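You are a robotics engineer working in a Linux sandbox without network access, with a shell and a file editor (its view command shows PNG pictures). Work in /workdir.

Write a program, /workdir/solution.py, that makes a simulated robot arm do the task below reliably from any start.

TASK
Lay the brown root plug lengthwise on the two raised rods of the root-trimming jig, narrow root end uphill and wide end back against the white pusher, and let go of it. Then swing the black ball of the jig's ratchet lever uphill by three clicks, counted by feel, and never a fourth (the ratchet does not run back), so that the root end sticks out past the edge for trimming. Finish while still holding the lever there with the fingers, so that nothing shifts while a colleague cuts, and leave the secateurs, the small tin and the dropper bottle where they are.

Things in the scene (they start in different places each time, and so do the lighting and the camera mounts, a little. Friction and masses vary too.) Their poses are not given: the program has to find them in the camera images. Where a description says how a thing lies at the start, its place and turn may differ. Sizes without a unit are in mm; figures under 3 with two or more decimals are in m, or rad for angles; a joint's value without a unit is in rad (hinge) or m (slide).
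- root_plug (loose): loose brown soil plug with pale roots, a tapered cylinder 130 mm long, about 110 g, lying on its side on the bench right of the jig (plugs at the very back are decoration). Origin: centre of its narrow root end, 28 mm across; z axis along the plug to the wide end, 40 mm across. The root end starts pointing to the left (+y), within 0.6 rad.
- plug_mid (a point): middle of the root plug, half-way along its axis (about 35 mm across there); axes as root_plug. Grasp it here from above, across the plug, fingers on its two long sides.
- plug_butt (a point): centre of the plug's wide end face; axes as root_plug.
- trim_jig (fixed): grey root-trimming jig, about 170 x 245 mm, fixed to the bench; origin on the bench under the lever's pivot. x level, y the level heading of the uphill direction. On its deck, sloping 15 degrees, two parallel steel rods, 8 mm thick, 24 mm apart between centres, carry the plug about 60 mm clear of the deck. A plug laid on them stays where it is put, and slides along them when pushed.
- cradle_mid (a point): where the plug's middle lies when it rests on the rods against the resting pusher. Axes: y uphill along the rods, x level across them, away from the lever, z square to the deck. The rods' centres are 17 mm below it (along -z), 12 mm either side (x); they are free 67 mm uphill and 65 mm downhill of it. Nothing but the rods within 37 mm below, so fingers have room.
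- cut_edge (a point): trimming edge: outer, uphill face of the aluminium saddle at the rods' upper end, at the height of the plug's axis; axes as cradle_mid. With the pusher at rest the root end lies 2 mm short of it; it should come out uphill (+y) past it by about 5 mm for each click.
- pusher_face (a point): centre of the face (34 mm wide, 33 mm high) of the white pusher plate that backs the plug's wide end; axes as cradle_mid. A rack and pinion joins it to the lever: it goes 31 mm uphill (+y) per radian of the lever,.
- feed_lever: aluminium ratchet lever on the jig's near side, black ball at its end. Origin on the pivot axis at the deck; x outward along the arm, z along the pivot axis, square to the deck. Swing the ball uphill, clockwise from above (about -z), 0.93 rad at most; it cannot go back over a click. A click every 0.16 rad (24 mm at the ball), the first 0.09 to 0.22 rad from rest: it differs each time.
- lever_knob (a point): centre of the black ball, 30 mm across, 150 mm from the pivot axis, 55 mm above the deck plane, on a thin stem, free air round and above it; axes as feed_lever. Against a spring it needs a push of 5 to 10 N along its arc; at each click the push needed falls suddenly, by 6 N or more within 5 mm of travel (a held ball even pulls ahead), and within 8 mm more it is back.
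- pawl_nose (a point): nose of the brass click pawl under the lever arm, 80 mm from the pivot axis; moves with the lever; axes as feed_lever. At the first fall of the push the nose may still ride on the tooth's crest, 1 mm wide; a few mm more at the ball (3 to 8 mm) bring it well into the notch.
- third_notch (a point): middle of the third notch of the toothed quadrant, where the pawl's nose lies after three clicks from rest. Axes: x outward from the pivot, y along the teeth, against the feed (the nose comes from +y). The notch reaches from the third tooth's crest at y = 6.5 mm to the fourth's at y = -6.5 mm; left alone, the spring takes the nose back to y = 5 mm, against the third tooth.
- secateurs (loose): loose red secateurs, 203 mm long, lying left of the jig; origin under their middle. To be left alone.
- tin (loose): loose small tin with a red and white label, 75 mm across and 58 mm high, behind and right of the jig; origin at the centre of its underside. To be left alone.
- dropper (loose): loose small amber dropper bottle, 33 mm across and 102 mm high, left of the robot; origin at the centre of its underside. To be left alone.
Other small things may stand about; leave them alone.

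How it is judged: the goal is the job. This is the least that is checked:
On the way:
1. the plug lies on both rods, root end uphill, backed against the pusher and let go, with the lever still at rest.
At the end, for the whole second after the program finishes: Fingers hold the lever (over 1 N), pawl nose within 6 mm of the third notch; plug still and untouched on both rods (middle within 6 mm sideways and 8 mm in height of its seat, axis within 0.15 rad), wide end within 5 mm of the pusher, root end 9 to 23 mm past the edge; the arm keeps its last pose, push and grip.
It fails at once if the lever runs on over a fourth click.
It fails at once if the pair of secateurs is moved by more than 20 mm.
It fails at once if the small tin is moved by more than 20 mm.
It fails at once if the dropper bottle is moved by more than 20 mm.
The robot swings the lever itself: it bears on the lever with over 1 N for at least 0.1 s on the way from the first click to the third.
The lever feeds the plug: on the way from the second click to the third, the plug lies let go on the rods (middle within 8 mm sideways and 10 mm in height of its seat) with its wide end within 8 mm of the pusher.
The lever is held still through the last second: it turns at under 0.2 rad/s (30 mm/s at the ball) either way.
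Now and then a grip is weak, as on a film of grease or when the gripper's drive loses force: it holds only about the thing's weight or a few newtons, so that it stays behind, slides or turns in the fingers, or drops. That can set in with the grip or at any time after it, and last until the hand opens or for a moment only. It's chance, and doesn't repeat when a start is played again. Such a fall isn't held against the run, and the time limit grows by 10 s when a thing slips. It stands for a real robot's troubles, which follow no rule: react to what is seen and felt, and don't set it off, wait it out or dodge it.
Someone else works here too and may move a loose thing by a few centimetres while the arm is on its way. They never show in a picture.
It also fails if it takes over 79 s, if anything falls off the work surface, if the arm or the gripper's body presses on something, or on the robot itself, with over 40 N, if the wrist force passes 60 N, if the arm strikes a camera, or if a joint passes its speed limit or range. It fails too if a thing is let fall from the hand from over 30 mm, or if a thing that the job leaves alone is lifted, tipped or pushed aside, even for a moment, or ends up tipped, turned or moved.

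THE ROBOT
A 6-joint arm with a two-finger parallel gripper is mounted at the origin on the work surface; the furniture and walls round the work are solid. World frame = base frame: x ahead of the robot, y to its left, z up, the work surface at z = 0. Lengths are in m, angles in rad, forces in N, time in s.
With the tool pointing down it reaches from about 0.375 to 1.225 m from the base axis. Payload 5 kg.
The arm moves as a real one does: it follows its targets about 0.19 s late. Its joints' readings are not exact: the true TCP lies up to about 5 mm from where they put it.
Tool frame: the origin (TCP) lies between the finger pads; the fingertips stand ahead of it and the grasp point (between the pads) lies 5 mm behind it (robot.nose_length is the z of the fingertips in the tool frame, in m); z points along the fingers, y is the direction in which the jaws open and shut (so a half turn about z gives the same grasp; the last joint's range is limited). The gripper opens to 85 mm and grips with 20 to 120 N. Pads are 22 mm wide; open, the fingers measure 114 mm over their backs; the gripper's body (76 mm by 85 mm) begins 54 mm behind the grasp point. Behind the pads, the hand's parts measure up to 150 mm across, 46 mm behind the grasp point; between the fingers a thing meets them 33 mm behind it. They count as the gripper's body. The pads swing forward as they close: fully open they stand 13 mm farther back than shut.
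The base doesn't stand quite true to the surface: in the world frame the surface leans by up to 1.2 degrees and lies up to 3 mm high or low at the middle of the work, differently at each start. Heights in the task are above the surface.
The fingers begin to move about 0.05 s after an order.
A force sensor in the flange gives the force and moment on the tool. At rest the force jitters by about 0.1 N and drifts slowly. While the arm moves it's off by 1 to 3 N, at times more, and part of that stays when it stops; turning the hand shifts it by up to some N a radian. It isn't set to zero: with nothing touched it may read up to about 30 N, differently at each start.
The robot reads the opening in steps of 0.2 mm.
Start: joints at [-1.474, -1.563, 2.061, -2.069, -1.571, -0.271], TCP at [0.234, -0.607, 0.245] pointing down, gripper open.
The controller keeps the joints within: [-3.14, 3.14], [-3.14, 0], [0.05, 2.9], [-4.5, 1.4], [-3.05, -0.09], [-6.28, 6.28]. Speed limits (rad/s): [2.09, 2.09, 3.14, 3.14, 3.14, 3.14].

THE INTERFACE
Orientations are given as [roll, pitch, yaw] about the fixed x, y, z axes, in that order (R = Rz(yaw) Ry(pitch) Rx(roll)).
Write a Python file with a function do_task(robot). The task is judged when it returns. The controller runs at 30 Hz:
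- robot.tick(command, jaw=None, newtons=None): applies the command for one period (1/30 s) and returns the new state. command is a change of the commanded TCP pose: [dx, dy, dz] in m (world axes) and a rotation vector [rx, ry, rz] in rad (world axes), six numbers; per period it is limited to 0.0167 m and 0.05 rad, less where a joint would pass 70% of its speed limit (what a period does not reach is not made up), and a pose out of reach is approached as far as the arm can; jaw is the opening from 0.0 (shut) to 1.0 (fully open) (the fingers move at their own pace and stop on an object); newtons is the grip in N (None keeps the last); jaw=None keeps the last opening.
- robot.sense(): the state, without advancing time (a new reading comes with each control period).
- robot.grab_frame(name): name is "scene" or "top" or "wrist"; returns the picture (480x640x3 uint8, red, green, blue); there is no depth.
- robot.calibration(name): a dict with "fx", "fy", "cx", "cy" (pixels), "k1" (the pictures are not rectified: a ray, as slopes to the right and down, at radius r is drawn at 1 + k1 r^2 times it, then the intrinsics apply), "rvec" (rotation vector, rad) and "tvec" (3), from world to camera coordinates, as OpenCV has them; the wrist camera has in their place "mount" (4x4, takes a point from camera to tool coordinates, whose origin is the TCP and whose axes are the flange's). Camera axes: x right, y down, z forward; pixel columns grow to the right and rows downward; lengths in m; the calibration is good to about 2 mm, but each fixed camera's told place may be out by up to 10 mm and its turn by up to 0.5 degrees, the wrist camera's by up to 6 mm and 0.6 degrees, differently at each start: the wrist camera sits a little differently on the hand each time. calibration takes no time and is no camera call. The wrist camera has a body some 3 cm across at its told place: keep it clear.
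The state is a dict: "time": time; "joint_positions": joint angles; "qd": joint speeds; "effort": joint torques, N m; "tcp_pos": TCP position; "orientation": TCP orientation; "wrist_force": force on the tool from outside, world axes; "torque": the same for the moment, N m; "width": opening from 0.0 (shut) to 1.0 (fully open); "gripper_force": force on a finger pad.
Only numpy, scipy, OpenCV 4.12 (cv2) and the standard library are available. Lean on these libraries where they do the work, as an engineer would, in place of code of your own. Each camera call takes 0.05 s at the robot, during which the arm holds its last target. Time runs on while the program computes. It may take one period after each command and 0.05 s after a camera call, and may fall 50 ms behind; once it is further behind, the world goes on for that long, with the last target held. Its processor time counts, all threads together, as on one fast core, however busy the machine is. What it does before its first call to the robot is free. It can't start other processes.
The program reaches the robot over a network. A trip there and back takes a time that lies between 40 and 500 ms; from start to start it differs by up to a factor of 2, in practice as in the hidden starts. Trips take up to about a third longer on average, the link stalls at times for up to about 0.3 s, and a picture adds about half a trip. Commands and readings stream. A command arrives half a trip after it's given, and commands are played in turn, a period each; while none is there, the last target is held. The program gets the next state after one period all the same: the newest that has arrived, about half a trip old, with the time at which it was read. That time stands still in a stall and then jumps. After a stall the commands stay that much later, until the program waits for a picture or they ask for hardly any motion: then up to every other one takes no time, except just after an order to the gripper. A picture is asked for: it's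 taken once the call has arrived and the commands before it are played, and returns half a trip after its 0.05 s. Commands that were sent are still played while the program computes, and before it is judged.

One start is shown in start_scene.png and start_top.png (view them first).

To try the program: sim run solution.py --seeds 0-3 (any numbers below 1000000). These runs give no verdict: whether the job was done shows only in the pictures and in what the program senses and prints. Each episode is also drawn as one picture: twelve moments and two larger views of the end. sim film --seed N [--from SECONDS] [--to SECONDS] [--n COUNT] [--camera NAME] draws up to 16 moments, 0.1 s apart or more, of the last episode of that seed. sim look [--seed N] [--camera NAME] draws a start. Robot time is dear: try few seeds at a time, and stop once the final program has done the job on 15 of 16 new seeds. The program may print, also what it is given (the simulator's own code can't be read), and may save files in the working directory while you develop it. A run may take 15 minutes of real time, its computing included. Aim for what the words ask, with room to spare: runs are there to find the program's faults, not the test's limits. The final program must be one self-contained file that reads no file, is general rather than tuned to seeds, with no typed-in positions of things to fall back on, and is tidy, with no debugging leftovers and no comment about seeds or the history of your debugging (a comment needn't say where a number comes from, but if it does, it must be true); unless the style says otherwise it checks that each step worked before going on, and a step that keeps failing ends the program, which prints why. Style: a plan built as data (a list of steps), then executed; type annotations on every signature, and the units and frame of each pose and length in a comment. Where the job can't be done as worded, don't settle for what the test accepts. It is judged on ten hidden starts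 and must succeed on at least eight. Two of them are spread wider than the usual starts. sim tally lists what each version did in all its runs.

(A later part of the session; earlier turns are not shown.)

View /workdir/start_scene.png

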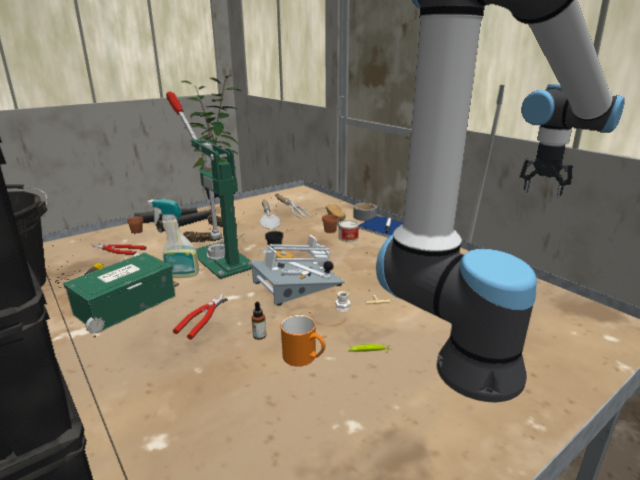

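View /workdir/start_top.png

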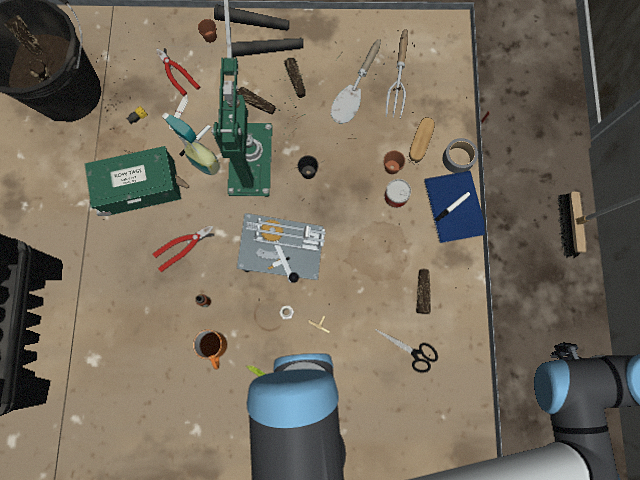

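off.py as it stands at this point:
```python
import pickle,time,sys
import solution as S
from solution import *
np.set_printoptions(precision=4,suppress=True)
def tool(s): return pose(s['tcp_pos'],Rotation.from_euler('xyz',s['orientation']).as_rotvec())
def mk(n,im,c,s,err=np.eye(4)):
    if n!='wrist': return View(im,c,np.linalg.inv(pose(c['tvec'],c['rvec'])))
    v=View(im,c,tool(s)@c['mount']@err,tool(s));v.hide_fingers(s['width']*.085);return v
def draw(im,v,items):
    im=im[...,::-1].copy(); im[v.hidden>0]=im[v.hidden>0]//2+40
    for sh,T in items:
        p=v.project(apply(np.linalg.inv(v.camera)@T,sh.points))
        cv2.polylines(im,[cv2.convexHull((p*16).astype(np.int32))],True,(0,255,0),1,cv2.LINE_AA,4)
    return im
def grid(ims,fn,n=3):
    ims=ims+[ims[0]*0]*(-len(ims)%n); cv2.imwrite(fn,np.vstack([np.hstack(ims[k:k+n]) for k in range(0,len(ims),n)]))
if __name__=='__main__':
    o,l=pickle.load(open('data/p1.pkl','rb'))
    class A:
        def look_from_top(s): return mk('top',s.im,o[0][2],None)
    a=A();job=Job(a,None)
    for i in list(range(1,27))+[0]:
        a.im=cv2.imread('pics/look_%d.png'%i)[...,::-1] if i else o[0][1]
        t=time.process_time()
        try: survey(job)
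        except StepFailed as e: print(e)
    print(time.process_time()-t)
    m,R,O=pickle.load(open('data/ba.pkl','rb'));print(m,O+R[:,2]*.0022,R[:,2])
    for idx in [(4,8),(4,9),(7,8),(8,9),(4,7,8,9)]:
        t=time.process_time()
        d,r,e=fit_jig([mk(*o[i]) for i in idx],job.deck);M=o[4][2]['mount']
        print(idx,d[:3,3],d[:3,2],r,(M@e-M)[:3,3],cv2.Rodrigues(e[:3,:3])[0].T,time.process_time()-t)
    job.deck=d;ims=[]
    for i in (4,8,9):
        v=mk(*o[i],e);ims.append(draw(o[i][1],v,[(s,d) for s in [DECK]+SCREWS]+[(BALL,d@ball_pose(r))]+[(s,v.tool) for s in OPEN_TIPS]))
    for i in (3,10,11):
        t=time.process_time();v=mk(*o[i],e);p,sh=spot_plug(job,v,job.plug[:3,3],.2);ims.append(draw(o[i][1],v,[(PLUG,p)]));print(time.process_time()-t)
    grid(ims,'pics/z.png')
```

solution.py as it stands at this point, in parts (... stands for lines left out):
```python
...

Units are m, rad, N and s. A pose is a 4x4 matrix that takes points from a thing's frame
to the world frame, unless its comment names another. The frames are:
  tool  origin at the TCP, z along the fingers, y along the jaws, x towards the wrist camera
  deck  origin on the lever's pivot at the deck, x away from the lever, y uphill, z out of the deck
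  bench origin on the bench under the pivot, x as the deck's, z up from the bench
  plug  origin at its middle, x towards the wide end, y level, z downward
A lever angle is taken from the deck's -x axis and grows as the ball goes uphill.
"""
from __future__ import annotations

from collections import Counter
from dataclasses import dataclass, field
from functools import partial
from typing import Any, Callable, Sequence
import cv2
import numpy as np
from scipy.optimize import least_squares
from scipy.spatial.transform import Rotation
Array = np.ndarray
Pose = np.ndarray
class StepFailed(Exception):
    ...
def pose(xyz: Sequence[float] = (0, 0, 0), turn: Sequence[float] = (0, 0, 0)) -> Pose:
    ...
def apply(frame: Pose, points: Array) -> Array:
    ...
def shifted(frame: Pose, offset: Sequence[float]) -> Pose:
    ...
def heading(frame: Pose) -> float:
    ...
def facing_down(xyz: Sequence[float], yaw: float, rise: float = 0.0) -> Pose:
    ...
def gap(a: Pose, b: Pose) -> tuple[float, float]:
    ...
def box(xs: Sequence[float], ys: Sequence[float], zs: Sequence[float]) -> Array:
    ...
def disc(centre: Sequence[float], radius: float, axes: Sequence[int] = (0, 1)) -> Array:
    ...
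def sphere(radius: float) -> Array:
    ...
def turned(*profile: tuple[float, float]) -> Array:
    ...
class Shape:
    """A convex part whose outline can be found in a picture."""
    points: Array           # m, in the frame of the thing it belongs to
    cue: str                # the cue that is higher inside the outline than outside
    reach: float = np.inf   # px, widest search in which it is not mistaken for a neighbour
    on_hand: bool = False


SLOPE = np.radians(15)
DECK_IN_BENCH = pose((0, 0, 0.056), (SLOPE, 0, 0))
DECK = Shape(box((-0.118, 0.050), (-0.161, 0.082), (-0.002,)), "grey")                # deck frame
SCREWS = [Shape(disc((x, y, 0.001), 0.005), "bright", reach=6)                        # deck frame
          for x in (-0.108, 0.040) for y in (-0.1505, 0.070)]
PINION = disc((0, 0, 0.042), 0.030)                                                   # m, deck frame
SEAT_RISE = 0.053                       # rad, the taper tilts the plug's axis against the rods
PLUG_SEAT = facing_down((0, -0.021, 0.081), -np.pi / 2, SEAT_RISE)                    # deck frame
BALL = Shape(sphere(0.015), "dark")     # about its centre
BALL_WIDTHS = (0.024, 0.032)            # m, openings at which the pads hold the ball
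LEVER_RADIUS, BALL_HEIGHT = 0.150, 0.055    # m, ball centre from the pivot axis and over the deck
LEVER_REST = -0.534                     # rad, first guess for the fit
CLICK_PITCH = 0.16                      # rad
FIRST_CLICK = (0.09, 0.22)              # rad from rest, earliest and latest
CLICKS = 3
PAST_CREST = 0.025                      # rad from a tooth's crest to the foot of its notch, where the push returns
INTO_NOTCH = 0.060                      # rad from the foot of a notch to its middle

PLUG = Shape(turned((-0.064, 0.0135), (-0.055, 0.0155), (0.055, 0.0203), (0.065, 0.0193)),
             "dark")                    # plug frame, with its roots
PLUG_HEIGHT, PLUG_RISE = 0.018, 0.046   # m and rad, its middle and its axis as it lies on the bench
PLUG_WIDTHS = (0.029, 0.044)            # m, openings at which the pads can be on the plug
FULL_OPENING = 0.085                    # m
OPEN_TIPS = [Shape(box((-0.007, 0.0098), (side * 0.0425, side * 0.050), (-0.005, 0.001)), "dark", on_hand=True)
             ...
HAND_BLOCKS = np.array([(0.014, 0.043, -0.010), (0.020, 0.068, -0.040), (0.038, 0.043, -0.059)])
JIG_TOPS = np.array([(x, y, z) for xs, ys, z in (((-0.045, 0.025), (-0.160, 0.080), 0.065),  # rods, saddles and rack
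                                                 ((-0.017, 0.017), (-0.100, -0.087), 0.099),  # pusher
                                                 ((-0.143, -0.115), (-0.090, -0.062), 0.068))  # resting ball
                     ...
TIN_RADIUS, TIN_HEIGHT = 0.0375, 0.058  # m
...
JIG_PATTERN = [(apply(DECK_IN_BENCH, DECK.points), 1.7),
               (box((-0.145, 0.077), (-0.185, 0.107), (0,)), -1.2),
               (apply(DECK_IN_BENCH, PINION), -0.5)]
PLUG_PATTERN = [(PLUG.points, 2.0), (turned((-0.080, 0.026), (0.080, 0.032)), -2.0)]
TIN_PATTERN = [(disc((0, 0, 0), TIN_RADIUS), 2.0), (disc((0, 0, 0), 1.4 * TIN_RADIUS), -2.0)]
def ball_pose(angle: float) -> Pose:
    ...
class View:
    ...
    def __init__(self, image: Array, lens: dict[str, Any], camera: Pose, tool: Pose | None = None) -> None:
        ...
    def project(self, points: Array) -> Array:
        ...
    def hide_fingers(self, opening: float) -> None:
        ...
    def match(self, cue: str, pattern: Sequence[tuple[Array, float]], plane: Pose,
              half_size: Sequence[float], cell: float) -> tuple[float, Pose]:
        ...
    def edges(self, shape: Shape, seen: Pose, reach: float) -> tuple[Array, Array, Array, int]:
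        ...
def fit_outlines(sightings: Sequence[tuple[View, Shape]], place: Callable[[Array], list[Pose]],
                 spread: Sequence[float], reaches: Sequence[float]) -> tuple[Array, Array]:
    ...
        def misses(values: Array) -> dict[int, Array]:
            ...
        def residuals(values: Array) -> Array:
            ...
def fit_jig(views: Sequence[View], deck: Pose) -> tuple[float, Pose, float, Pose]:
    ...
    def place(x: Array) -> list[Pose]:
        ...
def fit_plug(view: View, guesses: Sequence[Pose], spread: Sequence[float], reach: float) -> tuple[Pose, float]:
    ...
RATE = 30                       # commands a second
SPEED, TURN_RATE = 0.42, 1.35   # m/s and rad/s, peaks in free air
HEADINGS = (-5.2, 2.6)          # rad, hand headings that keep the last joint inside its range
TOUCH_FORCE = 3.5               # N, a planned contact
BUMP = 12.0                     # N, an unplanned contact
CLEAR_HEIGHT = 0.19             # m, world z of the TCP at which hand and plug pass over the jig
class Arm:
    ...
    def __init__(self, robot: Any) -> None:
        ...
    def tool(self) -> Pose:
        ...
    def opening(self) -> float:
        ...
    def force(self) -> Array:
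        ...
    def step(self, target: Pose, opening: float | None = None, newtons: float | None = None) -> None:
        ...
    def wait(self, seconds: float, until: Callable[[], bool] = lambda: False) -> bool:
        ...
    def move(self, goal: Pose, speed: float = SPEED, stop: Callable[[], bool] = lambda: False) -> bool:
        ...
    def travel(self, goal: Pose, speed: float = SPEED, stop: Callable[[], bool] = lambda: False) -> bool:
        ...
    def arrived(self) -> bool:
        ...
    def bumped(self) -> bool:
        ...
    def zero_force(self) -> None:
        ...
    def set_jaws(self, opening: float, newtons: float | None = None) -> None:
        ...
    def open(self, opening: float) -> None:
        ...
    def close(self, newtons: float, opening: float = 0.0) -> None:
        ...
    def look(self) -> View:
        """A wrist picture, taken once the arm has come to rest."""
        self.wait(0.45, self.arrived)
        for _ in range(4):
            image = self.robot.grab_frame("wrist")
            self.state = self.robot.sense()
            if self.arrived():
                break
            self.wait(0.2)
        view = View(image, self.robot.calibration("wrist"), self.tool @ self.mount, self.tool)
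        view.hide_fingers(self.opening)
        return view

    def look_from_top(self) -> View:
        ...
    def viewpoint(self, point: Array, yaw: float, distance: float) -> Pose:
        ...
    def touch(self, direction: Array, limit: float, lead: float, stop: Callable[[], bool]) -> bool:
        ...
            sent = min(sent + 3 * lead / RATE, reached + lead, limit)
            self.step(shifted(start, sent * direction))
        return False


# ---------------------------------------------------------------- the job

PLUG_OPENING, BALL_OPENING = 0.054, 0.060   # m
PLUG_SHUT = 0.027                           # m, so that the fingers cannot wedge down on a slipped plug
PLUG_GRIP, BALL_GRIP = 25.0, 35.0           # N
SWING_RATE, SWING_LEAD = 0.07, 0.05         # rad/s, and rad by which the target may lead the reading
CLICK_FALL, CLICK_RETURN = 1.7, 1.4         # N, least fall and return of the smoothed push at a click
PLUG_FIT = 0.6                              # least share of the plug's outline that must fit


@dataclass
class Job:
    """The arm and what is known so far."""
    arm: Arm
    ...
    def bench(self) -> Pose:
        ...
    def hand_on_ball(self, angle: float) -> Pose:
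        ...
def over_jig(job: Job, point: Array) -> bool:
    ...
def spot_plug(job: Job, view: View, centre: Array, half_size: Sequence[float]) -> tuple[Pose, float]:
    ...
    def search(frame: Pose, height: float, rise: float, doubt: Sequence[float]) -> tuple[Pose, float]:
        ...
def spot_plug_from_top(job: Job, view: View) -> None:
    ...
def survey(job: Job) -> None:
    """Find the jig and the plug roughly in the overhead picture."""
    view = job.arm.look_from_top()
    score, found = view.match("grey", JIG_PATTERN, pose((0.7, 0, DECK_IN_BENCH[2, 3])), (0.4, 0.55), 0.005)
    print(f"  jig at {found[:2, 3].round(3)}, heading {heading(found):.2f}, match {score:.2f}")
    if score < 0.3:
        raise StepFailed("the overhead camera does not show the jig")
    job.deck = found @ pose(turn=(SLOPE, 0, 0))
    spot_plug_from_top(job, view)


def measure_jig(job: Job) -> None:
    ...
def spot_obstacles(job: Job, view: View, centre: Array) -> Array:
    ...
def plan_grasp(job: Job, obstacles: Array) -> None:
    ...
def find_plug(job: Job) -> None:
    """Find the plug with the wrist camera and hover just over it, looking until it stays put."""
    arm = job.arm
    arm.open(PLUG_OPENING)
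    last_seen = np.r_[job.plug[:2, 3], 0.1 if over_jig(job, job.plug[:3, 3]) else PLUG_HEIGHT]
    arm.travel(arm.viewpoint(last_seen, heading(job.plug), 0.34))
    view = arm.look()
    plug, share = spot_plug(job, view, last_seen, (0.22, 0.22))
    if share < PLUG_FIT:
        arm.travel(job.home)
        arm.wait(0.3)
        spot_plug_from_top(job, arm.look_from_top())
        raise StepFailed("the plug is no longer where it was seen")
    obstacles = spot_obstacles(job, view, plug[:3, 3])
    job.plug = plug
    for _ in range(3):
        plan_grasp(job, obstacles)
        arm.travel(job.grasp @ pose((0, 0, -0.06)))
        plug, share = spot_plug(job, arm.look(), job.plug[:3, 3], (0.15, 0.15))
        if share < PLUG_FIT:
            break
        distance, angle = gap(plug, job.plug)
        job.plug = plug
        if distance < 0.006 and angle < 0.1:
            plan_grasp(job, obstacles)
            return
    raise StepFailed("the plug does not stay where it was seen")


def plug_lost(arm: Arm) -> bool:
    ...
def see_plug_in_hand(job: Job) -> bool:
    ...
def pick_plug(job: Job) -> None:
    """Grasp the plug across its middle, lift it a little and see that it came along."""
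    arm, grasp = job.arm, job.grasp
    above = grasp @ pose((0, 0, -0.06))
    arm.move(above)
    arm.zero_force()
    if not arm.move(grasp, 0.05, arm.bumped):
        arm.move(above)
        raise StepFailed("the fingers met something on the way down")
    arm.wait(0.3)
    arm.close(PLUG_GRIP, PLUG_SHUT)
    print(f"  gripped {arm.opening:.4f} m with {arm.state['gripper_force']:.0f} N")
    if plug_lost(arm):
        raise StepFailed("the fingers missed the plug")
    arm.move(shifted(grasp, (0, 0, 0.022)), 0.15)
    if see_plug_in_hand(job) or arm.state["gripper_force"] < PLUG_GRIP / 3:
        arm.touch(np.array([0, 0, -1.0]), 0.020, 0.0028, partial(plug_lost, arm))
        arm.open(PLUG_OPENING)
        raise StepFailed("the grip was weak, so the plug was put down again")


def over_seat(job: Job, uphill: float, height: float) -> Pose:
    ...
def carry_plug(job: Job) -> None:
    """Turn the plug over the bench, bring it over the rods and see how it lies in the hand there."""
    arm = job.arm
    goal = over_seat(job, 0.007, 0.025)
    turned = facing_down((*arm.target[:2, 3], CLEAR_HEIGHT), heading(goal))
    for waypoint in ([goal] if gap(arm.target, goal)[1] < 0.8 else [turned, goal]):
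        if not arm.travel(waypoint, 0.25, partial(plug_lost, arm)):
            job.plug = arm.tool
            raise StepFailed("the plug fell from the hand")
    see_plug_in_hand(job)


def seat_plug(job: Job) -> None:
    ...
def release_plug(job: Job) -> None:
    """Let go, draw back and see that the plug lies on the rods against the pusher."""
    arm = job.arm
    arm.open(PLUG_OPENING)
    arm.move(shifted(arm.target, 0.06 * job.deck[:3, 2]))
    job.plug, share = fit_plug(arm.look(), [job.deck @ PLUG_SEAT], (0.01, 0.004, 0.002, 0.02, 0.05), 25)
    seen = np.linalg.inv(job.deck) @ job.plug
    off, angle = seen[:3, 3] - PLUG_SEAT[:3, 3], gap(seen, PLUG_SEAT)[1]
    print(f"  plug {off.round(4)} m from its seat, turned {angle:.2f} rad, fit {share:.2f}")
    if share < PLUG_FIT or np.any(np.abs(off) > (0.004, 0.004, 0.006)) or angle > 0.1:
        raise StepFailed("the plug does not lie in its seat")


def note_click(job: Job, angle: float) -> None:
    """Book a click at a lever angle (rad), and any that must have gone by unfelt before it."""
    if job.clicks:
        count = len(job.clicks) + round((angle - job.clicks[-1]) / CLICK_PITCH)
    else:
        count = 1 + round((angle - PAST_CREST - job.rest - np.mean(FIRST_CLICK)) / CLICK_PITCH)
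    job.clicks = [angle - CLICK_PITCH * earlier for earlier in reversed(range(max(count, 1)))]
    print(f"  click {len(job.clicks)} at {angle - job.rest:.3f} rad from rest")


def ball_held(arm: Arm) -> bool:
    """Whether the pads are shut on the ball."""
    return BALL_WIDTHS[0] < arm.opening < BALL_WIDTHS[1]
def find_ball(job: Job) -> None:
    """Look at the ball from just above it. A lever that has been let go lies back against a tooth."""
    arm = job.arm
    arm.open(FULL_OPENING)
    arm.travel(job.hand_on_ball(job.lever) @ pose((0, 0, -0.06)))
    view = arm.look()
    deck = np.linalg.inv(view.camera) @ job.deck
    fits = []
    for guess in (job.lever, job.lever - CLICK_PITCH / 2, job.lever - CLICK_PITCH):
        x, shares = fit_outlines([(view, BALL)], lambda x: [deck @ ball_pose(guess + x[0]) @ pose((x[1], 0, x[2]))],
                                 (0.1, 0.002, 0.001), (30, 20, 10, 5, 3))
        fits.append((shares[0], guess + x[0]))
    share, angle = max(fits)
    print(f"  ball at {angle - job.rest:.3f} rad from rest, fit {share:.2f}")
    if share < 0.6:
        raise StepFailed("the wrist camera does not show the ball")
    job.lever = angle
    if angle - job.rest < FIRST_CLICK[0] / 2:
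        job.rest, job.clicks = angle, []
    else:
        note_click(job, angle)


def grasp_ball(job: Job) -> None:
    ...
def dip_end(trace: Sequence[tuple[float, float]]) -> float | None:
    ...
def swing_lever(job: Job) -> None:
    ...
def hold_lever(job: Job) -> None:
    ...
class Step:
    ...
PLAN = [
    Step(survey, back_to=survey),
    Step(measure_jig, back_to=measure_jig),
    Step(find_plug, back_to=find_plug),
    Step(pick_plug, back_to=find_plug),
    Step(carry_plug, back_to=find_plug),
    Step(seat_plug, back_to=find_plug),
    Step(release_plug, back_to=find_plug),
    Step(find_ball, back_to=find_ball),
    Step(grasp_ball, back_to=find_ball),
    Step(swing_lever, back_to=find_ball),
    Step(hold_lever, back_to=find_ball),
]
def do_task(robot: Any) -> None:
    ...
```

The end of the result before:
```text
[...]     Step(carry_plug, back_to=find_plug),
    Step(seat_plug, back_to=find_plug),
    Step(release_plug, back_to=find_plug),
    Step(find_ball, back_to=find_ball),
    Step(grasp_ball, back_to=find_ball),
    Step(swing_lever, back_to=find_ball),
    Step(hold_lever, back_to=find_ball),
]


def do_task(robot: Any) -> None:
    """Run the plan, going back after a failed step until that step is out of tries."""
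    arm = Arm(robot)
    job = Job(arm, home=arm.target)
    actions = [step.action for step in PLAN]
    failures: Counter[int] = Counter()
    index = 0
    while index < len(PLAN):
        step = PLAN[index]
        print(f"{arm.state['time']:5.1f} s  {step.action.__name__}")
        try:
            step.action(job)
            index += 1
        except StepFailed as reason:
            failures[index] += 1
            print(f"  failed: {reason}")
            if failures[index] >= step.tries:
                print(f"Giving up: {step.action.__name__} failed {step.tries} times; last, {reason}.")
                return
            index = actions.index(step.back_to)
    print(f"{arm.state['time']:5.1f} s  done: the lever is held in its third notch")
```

```bash
cd /workdir; python3 - <<'E'
exec(open('ed.py').read())
rep("    turned = facing_down(","    aligned = facing_down(");rep("[turned, goal]","[aligned, goal]")
rep("""            self.wait(0.2)
        view""","""            self.wait(0.2)
        else:
            self.target = self.tool     # the controller drops what it cannot reach, so go on from here
        view""")
rep("# m, so that the fingers cannot wedge down on a slipped plug","# m; stopping short limits the wedging on a plug that slips out")
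rep("# rad from a tooth's crest to the foot of its notch, where the push returns","# rad, roughly, from a crest to the foot of its notch, where the push returns")
rep("""rad from rest")


def ball_held""","""rad from rest")
    if count > CLICKS:
        raise StepFailed("the lever is past its third notch")


def ball_held""")
rep("DECK_IN_BENCH = pose((0, 0, 0.056), (SLOPE, 0, 0))","DECK_IN_BENCH = pose((0, 0, 0.056), (SLOPE, 0, 0))                                    # bench frame")
rep("SLOPE = np.radians(15)","SLOPE = np.radians(15)                  # rad")
rep('''    """Find the jig and the plug roughly in the overhead picture."""''','''    """Find the jig, anywhere in reach ahead of the robot, and the plug roughly in the overhead picture."""''')
rep("(0.004, 0.004, 0.006)) or angle > 0.1:","SEAT_TOLERANCE) or angle > 0.1:")
rep("PLUG_FIT = 0.6 ","SEAT_TOLERANCE = (0.004, 0.004, 0.006)      # m, deck axes\nPLUG_FIT = 0.6 ")
rep("    above = grasp @ pose((0, 0, -0.06))","    above = grasp @ HOVER")
rep("arm.travel(job.grasp @ pose((0, 0, -0.06)))","arm.travel(job.grasp @ HOVER)")
rep("job.hand_on_ball(job.lever) @ pose((0, 0, -0.06))","job.hand_on_ball(job.lever) @ HOVER")
rep("PLUG_OPENING, BALL_OPENING =","HOVER = pose((0, 0, -0.06))                 # tool frame, from a grasp back to where it is looked at\nPLUG_OPENING, BALL_OPENING =")
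rep("A lever angle is taken","A length written in a step is in m, in the frame of the pose it is applied to.\nA lever angle is taken")
save()
E
awk 'length>120{print FNR}' solution.py; python3 -c "import solution"; sim run solution.py --seeds 100-103 | tee v1.txt
```

```text
seed 100: ran (40.23 s, 1.12 s of it while the program computed)
  peaks (forces smoothed over 0.04 s; joint_speed as a share of its limit): {'wrist_N': 12.98, 'joint_speed': 0.49}
  printed:
      0.0 s  survey
      jig at [0.64 0.08], heading -0.21, match 0.60
      plug at [ 0.6086 -0.248   0.018 ], heading -1.79, fit 0.98
      0.0 s  measure_jig
      pivot at [0.6413 0.0971 0.0556], camera off by [-0.0001 -0.0051  0.001 ] m, fit 0.85
      5.3 s  find_plug
      plug at [ 0.6166 -0.234   0.0174], heading -1.81, fit 0.94
      plug at [ 0.6162 -0.2342  0.0173], heading -1.81, fit 0.88
      9.0 s  pick_plug
      gripped 0.0358 m with 24 N
      plug moved 0.0004 m and 0.00 rad in the hand, fit 0.80
     12.8 s  carry_plug
      plug moved 0.0000 m and 0.00 rad in the hand, fit 0.82
     16.5 s  seat_plug
      felt the rods: True, the pusher: True, [-0.     -0.0004  0.0004] m from the seat
     23.8 s  release_plug
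      plug [ 0.0003  0.0022 -0.0019] m from its seat, turned 0.00 rad, fit 0.82
     25.1 s  find_ball
      ball at -0.008 rad from rest, fit 0.99
     28.5 s  grasp_ball
      gripped 0.0277 m with 34 N
     30.4 s  swing_lever
      click 1 at 0.123 rad from rest
      click 2 at 0.290 rad from rest
      click 3 at 0.451 rad from rest
     38.1 s  hold_lever
      holding 0.508 rad from rest with 35 N
     38.9 s  done: the lever is held in its third notch
seed 101: ran (42.05 s, 1.15 s of it while the program computed)
  peaks (forces smoothed over 0.04 s; joint_speed as a share of its limit): {'wrist_N': 12.42, 'joint_speed': 0.49}
  printed:
      0.0 s  survey
      jig at [0.645 0.07 ], heading 0.00, match 0.63
      plug at [ 0.5653 -0.2733  0.018 ], heading -0.92, fit 0.98
      0.0 s  measure_jig
      pivot at [0.6445 0.0713 0.0562], camera off by [-0.0006 -0.0038  0.0023] m, fit 0.86
      5.4 s  find_plug
      plug at [ 0.5686 -0.2722  0.0182], heading -0.92, fit 0.94
      plug at [ 0.5687 -0.2727  0.0182], heading -0.92, fit 0.88
      9.4 s  pick_plug
      gripped 0.0358 m with 24 N
      plug moved 0.0006 m and 0.01 rad in the hand, fit 0.81
     13.2 s  carry_plug
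      plug moved 0.0001 m and 0.00 rad in the hand, fit 0.80
     16.9 s  seat_plug
      felt the rods: True, the pusher: True, [ 0.     -0.0006  0.0004] m from the seat
     24.4 s  release_plug
      plug [-0.0001  0.0021 -0.0023] m from its seat, turned 0.00 rad, fit 0.82
     25.8 s  find_ball
      ball at -0.007 rad from rest, fit 0.99
     29.3 s  grasp_ball
      gripped 0.0277 m with 34 N
     31.3 s  swing_lever
      click 1 at 0.188 rad from rest
      click 2 at 0.350 rad from rest
      click 3 at 0.509 rad from rest
     39.9 s  hold_lever
      holding 0.565 rad from rest with 35 N
     40.7 s  done: the lever is held in its third notch
seed 102: ran (42.98 s, 1.21 s of it while the program computed)
  peaks (forces smoothed over 0.04 s; joint_speed as a share of its limit): {'wrist_N': 12.04, 'joint_speed': 0.58}; upsets: ['root_plug was moved 26 mm at 6.9 s']
  printed:
      0.0 s  survey
      jig at [0.625 0.105], heading -0.10, match 0.61
      plug at [ 0.5639 -0.2562  0.0179], heading -0.73, fit 0.98
      0.0 s  measure_jig
      pivot at [0.6102 0.0953 0.0565], camera off by [ 0.001   0.0025 -0.0031] m, fit 0.86
      5.4 s  find_plug
      plug at [ 0.5323 -0.256   0.0134], heading -0.74, fit 0.96
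      plug at [ 0.5326 -0.2564  0.0134], heading -0.74, fit 0.89
      9.3 s  pick_plug
      gripped 0.0358 m with 24 N
      plug moved 0.0001 m and 0.01 rad in the hand, fit 0.78
     13.5 s  carry_plug
      plug moved 0.0000 m and 0.00 rad in the hand, fit 0.78
     18.3 s  seat_plug
      felt the rods: True, the pusher: True, [ 0.     -0.0007  0.0003] m from the seat
     25.9 s  release_plug
      plug [ 0.0002  0.0013 -0.002 ] m from its seat, turned 0.00 rad, fit 0.85
     27.4 s  find_ball
      ball at -0.008 rad from rest, fit 0.99
     30.7 s  grasp_ball
      gripped 0.0277 m with 34 N
     32.6 s  swing_lever
      click 1 at 0.156 rad from rest
      click 2 at 0.317 rad from rest
      click 3 at 0.480 rad from rest
     40.8 s  hold_lever
      holding 0.536 rad from rest with 35 N
     41.6 s  done: the lever is held in its third notch
seed 103: ran (45.57 s, 1.21 s of it while the program computed)
  peaks (forces smoothed over 0.04 s; joint_speed as a share of its limit): {'wrist_N': 13.57, 'joint_speed': 0.49}; upsets: ['root_plug was moved 18 mm at 8.3 s']
  printed:
      0.0 s  survey
      jig at [0.62  0.075], heading 0.10, match 0.63
      plug at [ 0.4665 -0.3797  0.018 ], heading 2.13, fit 0.97
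      0.0 s  measure_jig
      pivot at [0.6167 0.0557 0.0555], camera off by [-0.0031 -0.0031  0.0002] m, fit 0.87
      5.5 s  find_plug
      plug at [ 0.4677 -0.4208  0.0136], heading 2.13, fit 0.92
      plug at [ 0.4676 -0.4201  0.0142], heading 2.13, fit 0.88
     10.7 s  pick_plug
      gripped 0.0358 m with 24 N
      plug moved 0.0004 m and 0.00 rad in the hand, fit 0.76
     14.6 s  carry_plug
      plug moved 0.0043 m and 0.01 rad in the hand, fit 0.73
     21.4 s  seat_plug
      felt the rods: True, the pusher: True, [ 0.     -0.0004  0.0003] m from the seat
     28.9 s  release_plug
      plug [-0.0002  0.0015 -0.0022] m from its seat, turned 0.00 rad, fit 0.84
     30.2 s  find_ball
      ball at -0.007 rad from rest, fit 0.99
     33.6 s  grasp_ball
      gripped 0.0277 m with 34 N
     35.5 s  swing_lever
      click 1 at 0.140 rad from rest
      click 2 at 0.300 rad from rest
      click 3 at 0.459 rad from rest
     43.4 s  hold_lever
      holding 0.515 rad from rest with 35 N
     44.2 s  done: the lever is held in its third notch
seed 100 drawn, picture: /workdir/pics/film_19_100.png
seed 101 drawn, picture: /workdir/pics/film_19_101.png
seed 102 drawn, picture: /workdir/pics/film_19_102.png
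seed 103 drawn, picture: /workdir/pics/film_19_103.png
4 run
```

View /workdir/pics/film_19_100.png

```bash
cd /workdir; sim film --seed 100 --from 25 --to 40.2 --n 2 --camera top;  sim film --seed 100 --from 30 --to 40.2 --n 2 --camera scene; sim film --seed 100 --from 30 --to 40.2 --n 8 --camera wrist
```

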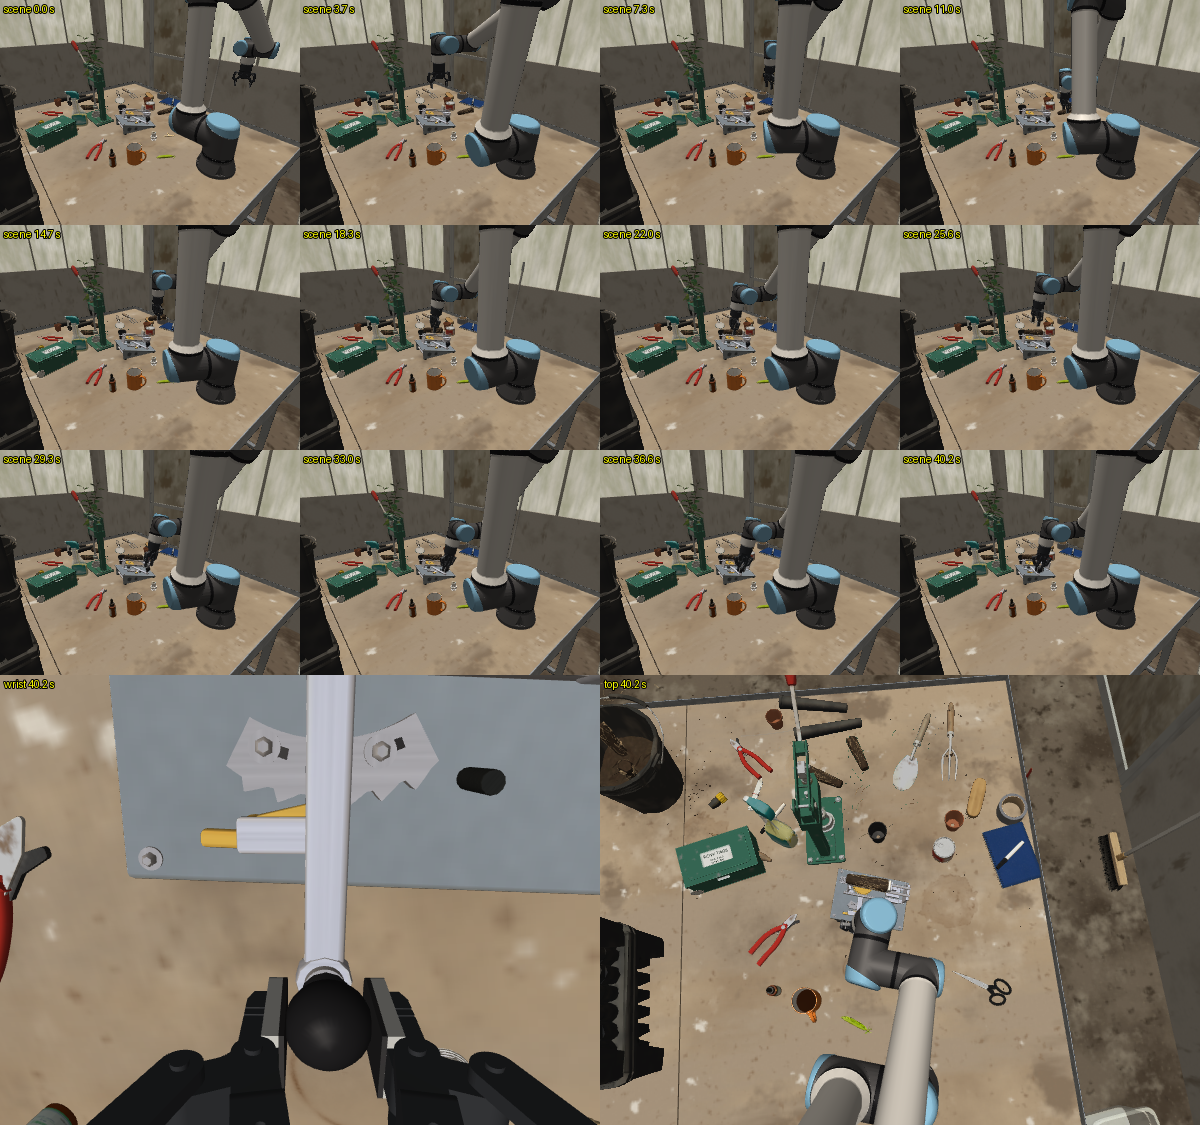

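```text
picture: /workdir/pics/part_7_100.png
picture: /workdir/pics/part_8_100.png
picture: /workdir/pics/part_9_100.png
```

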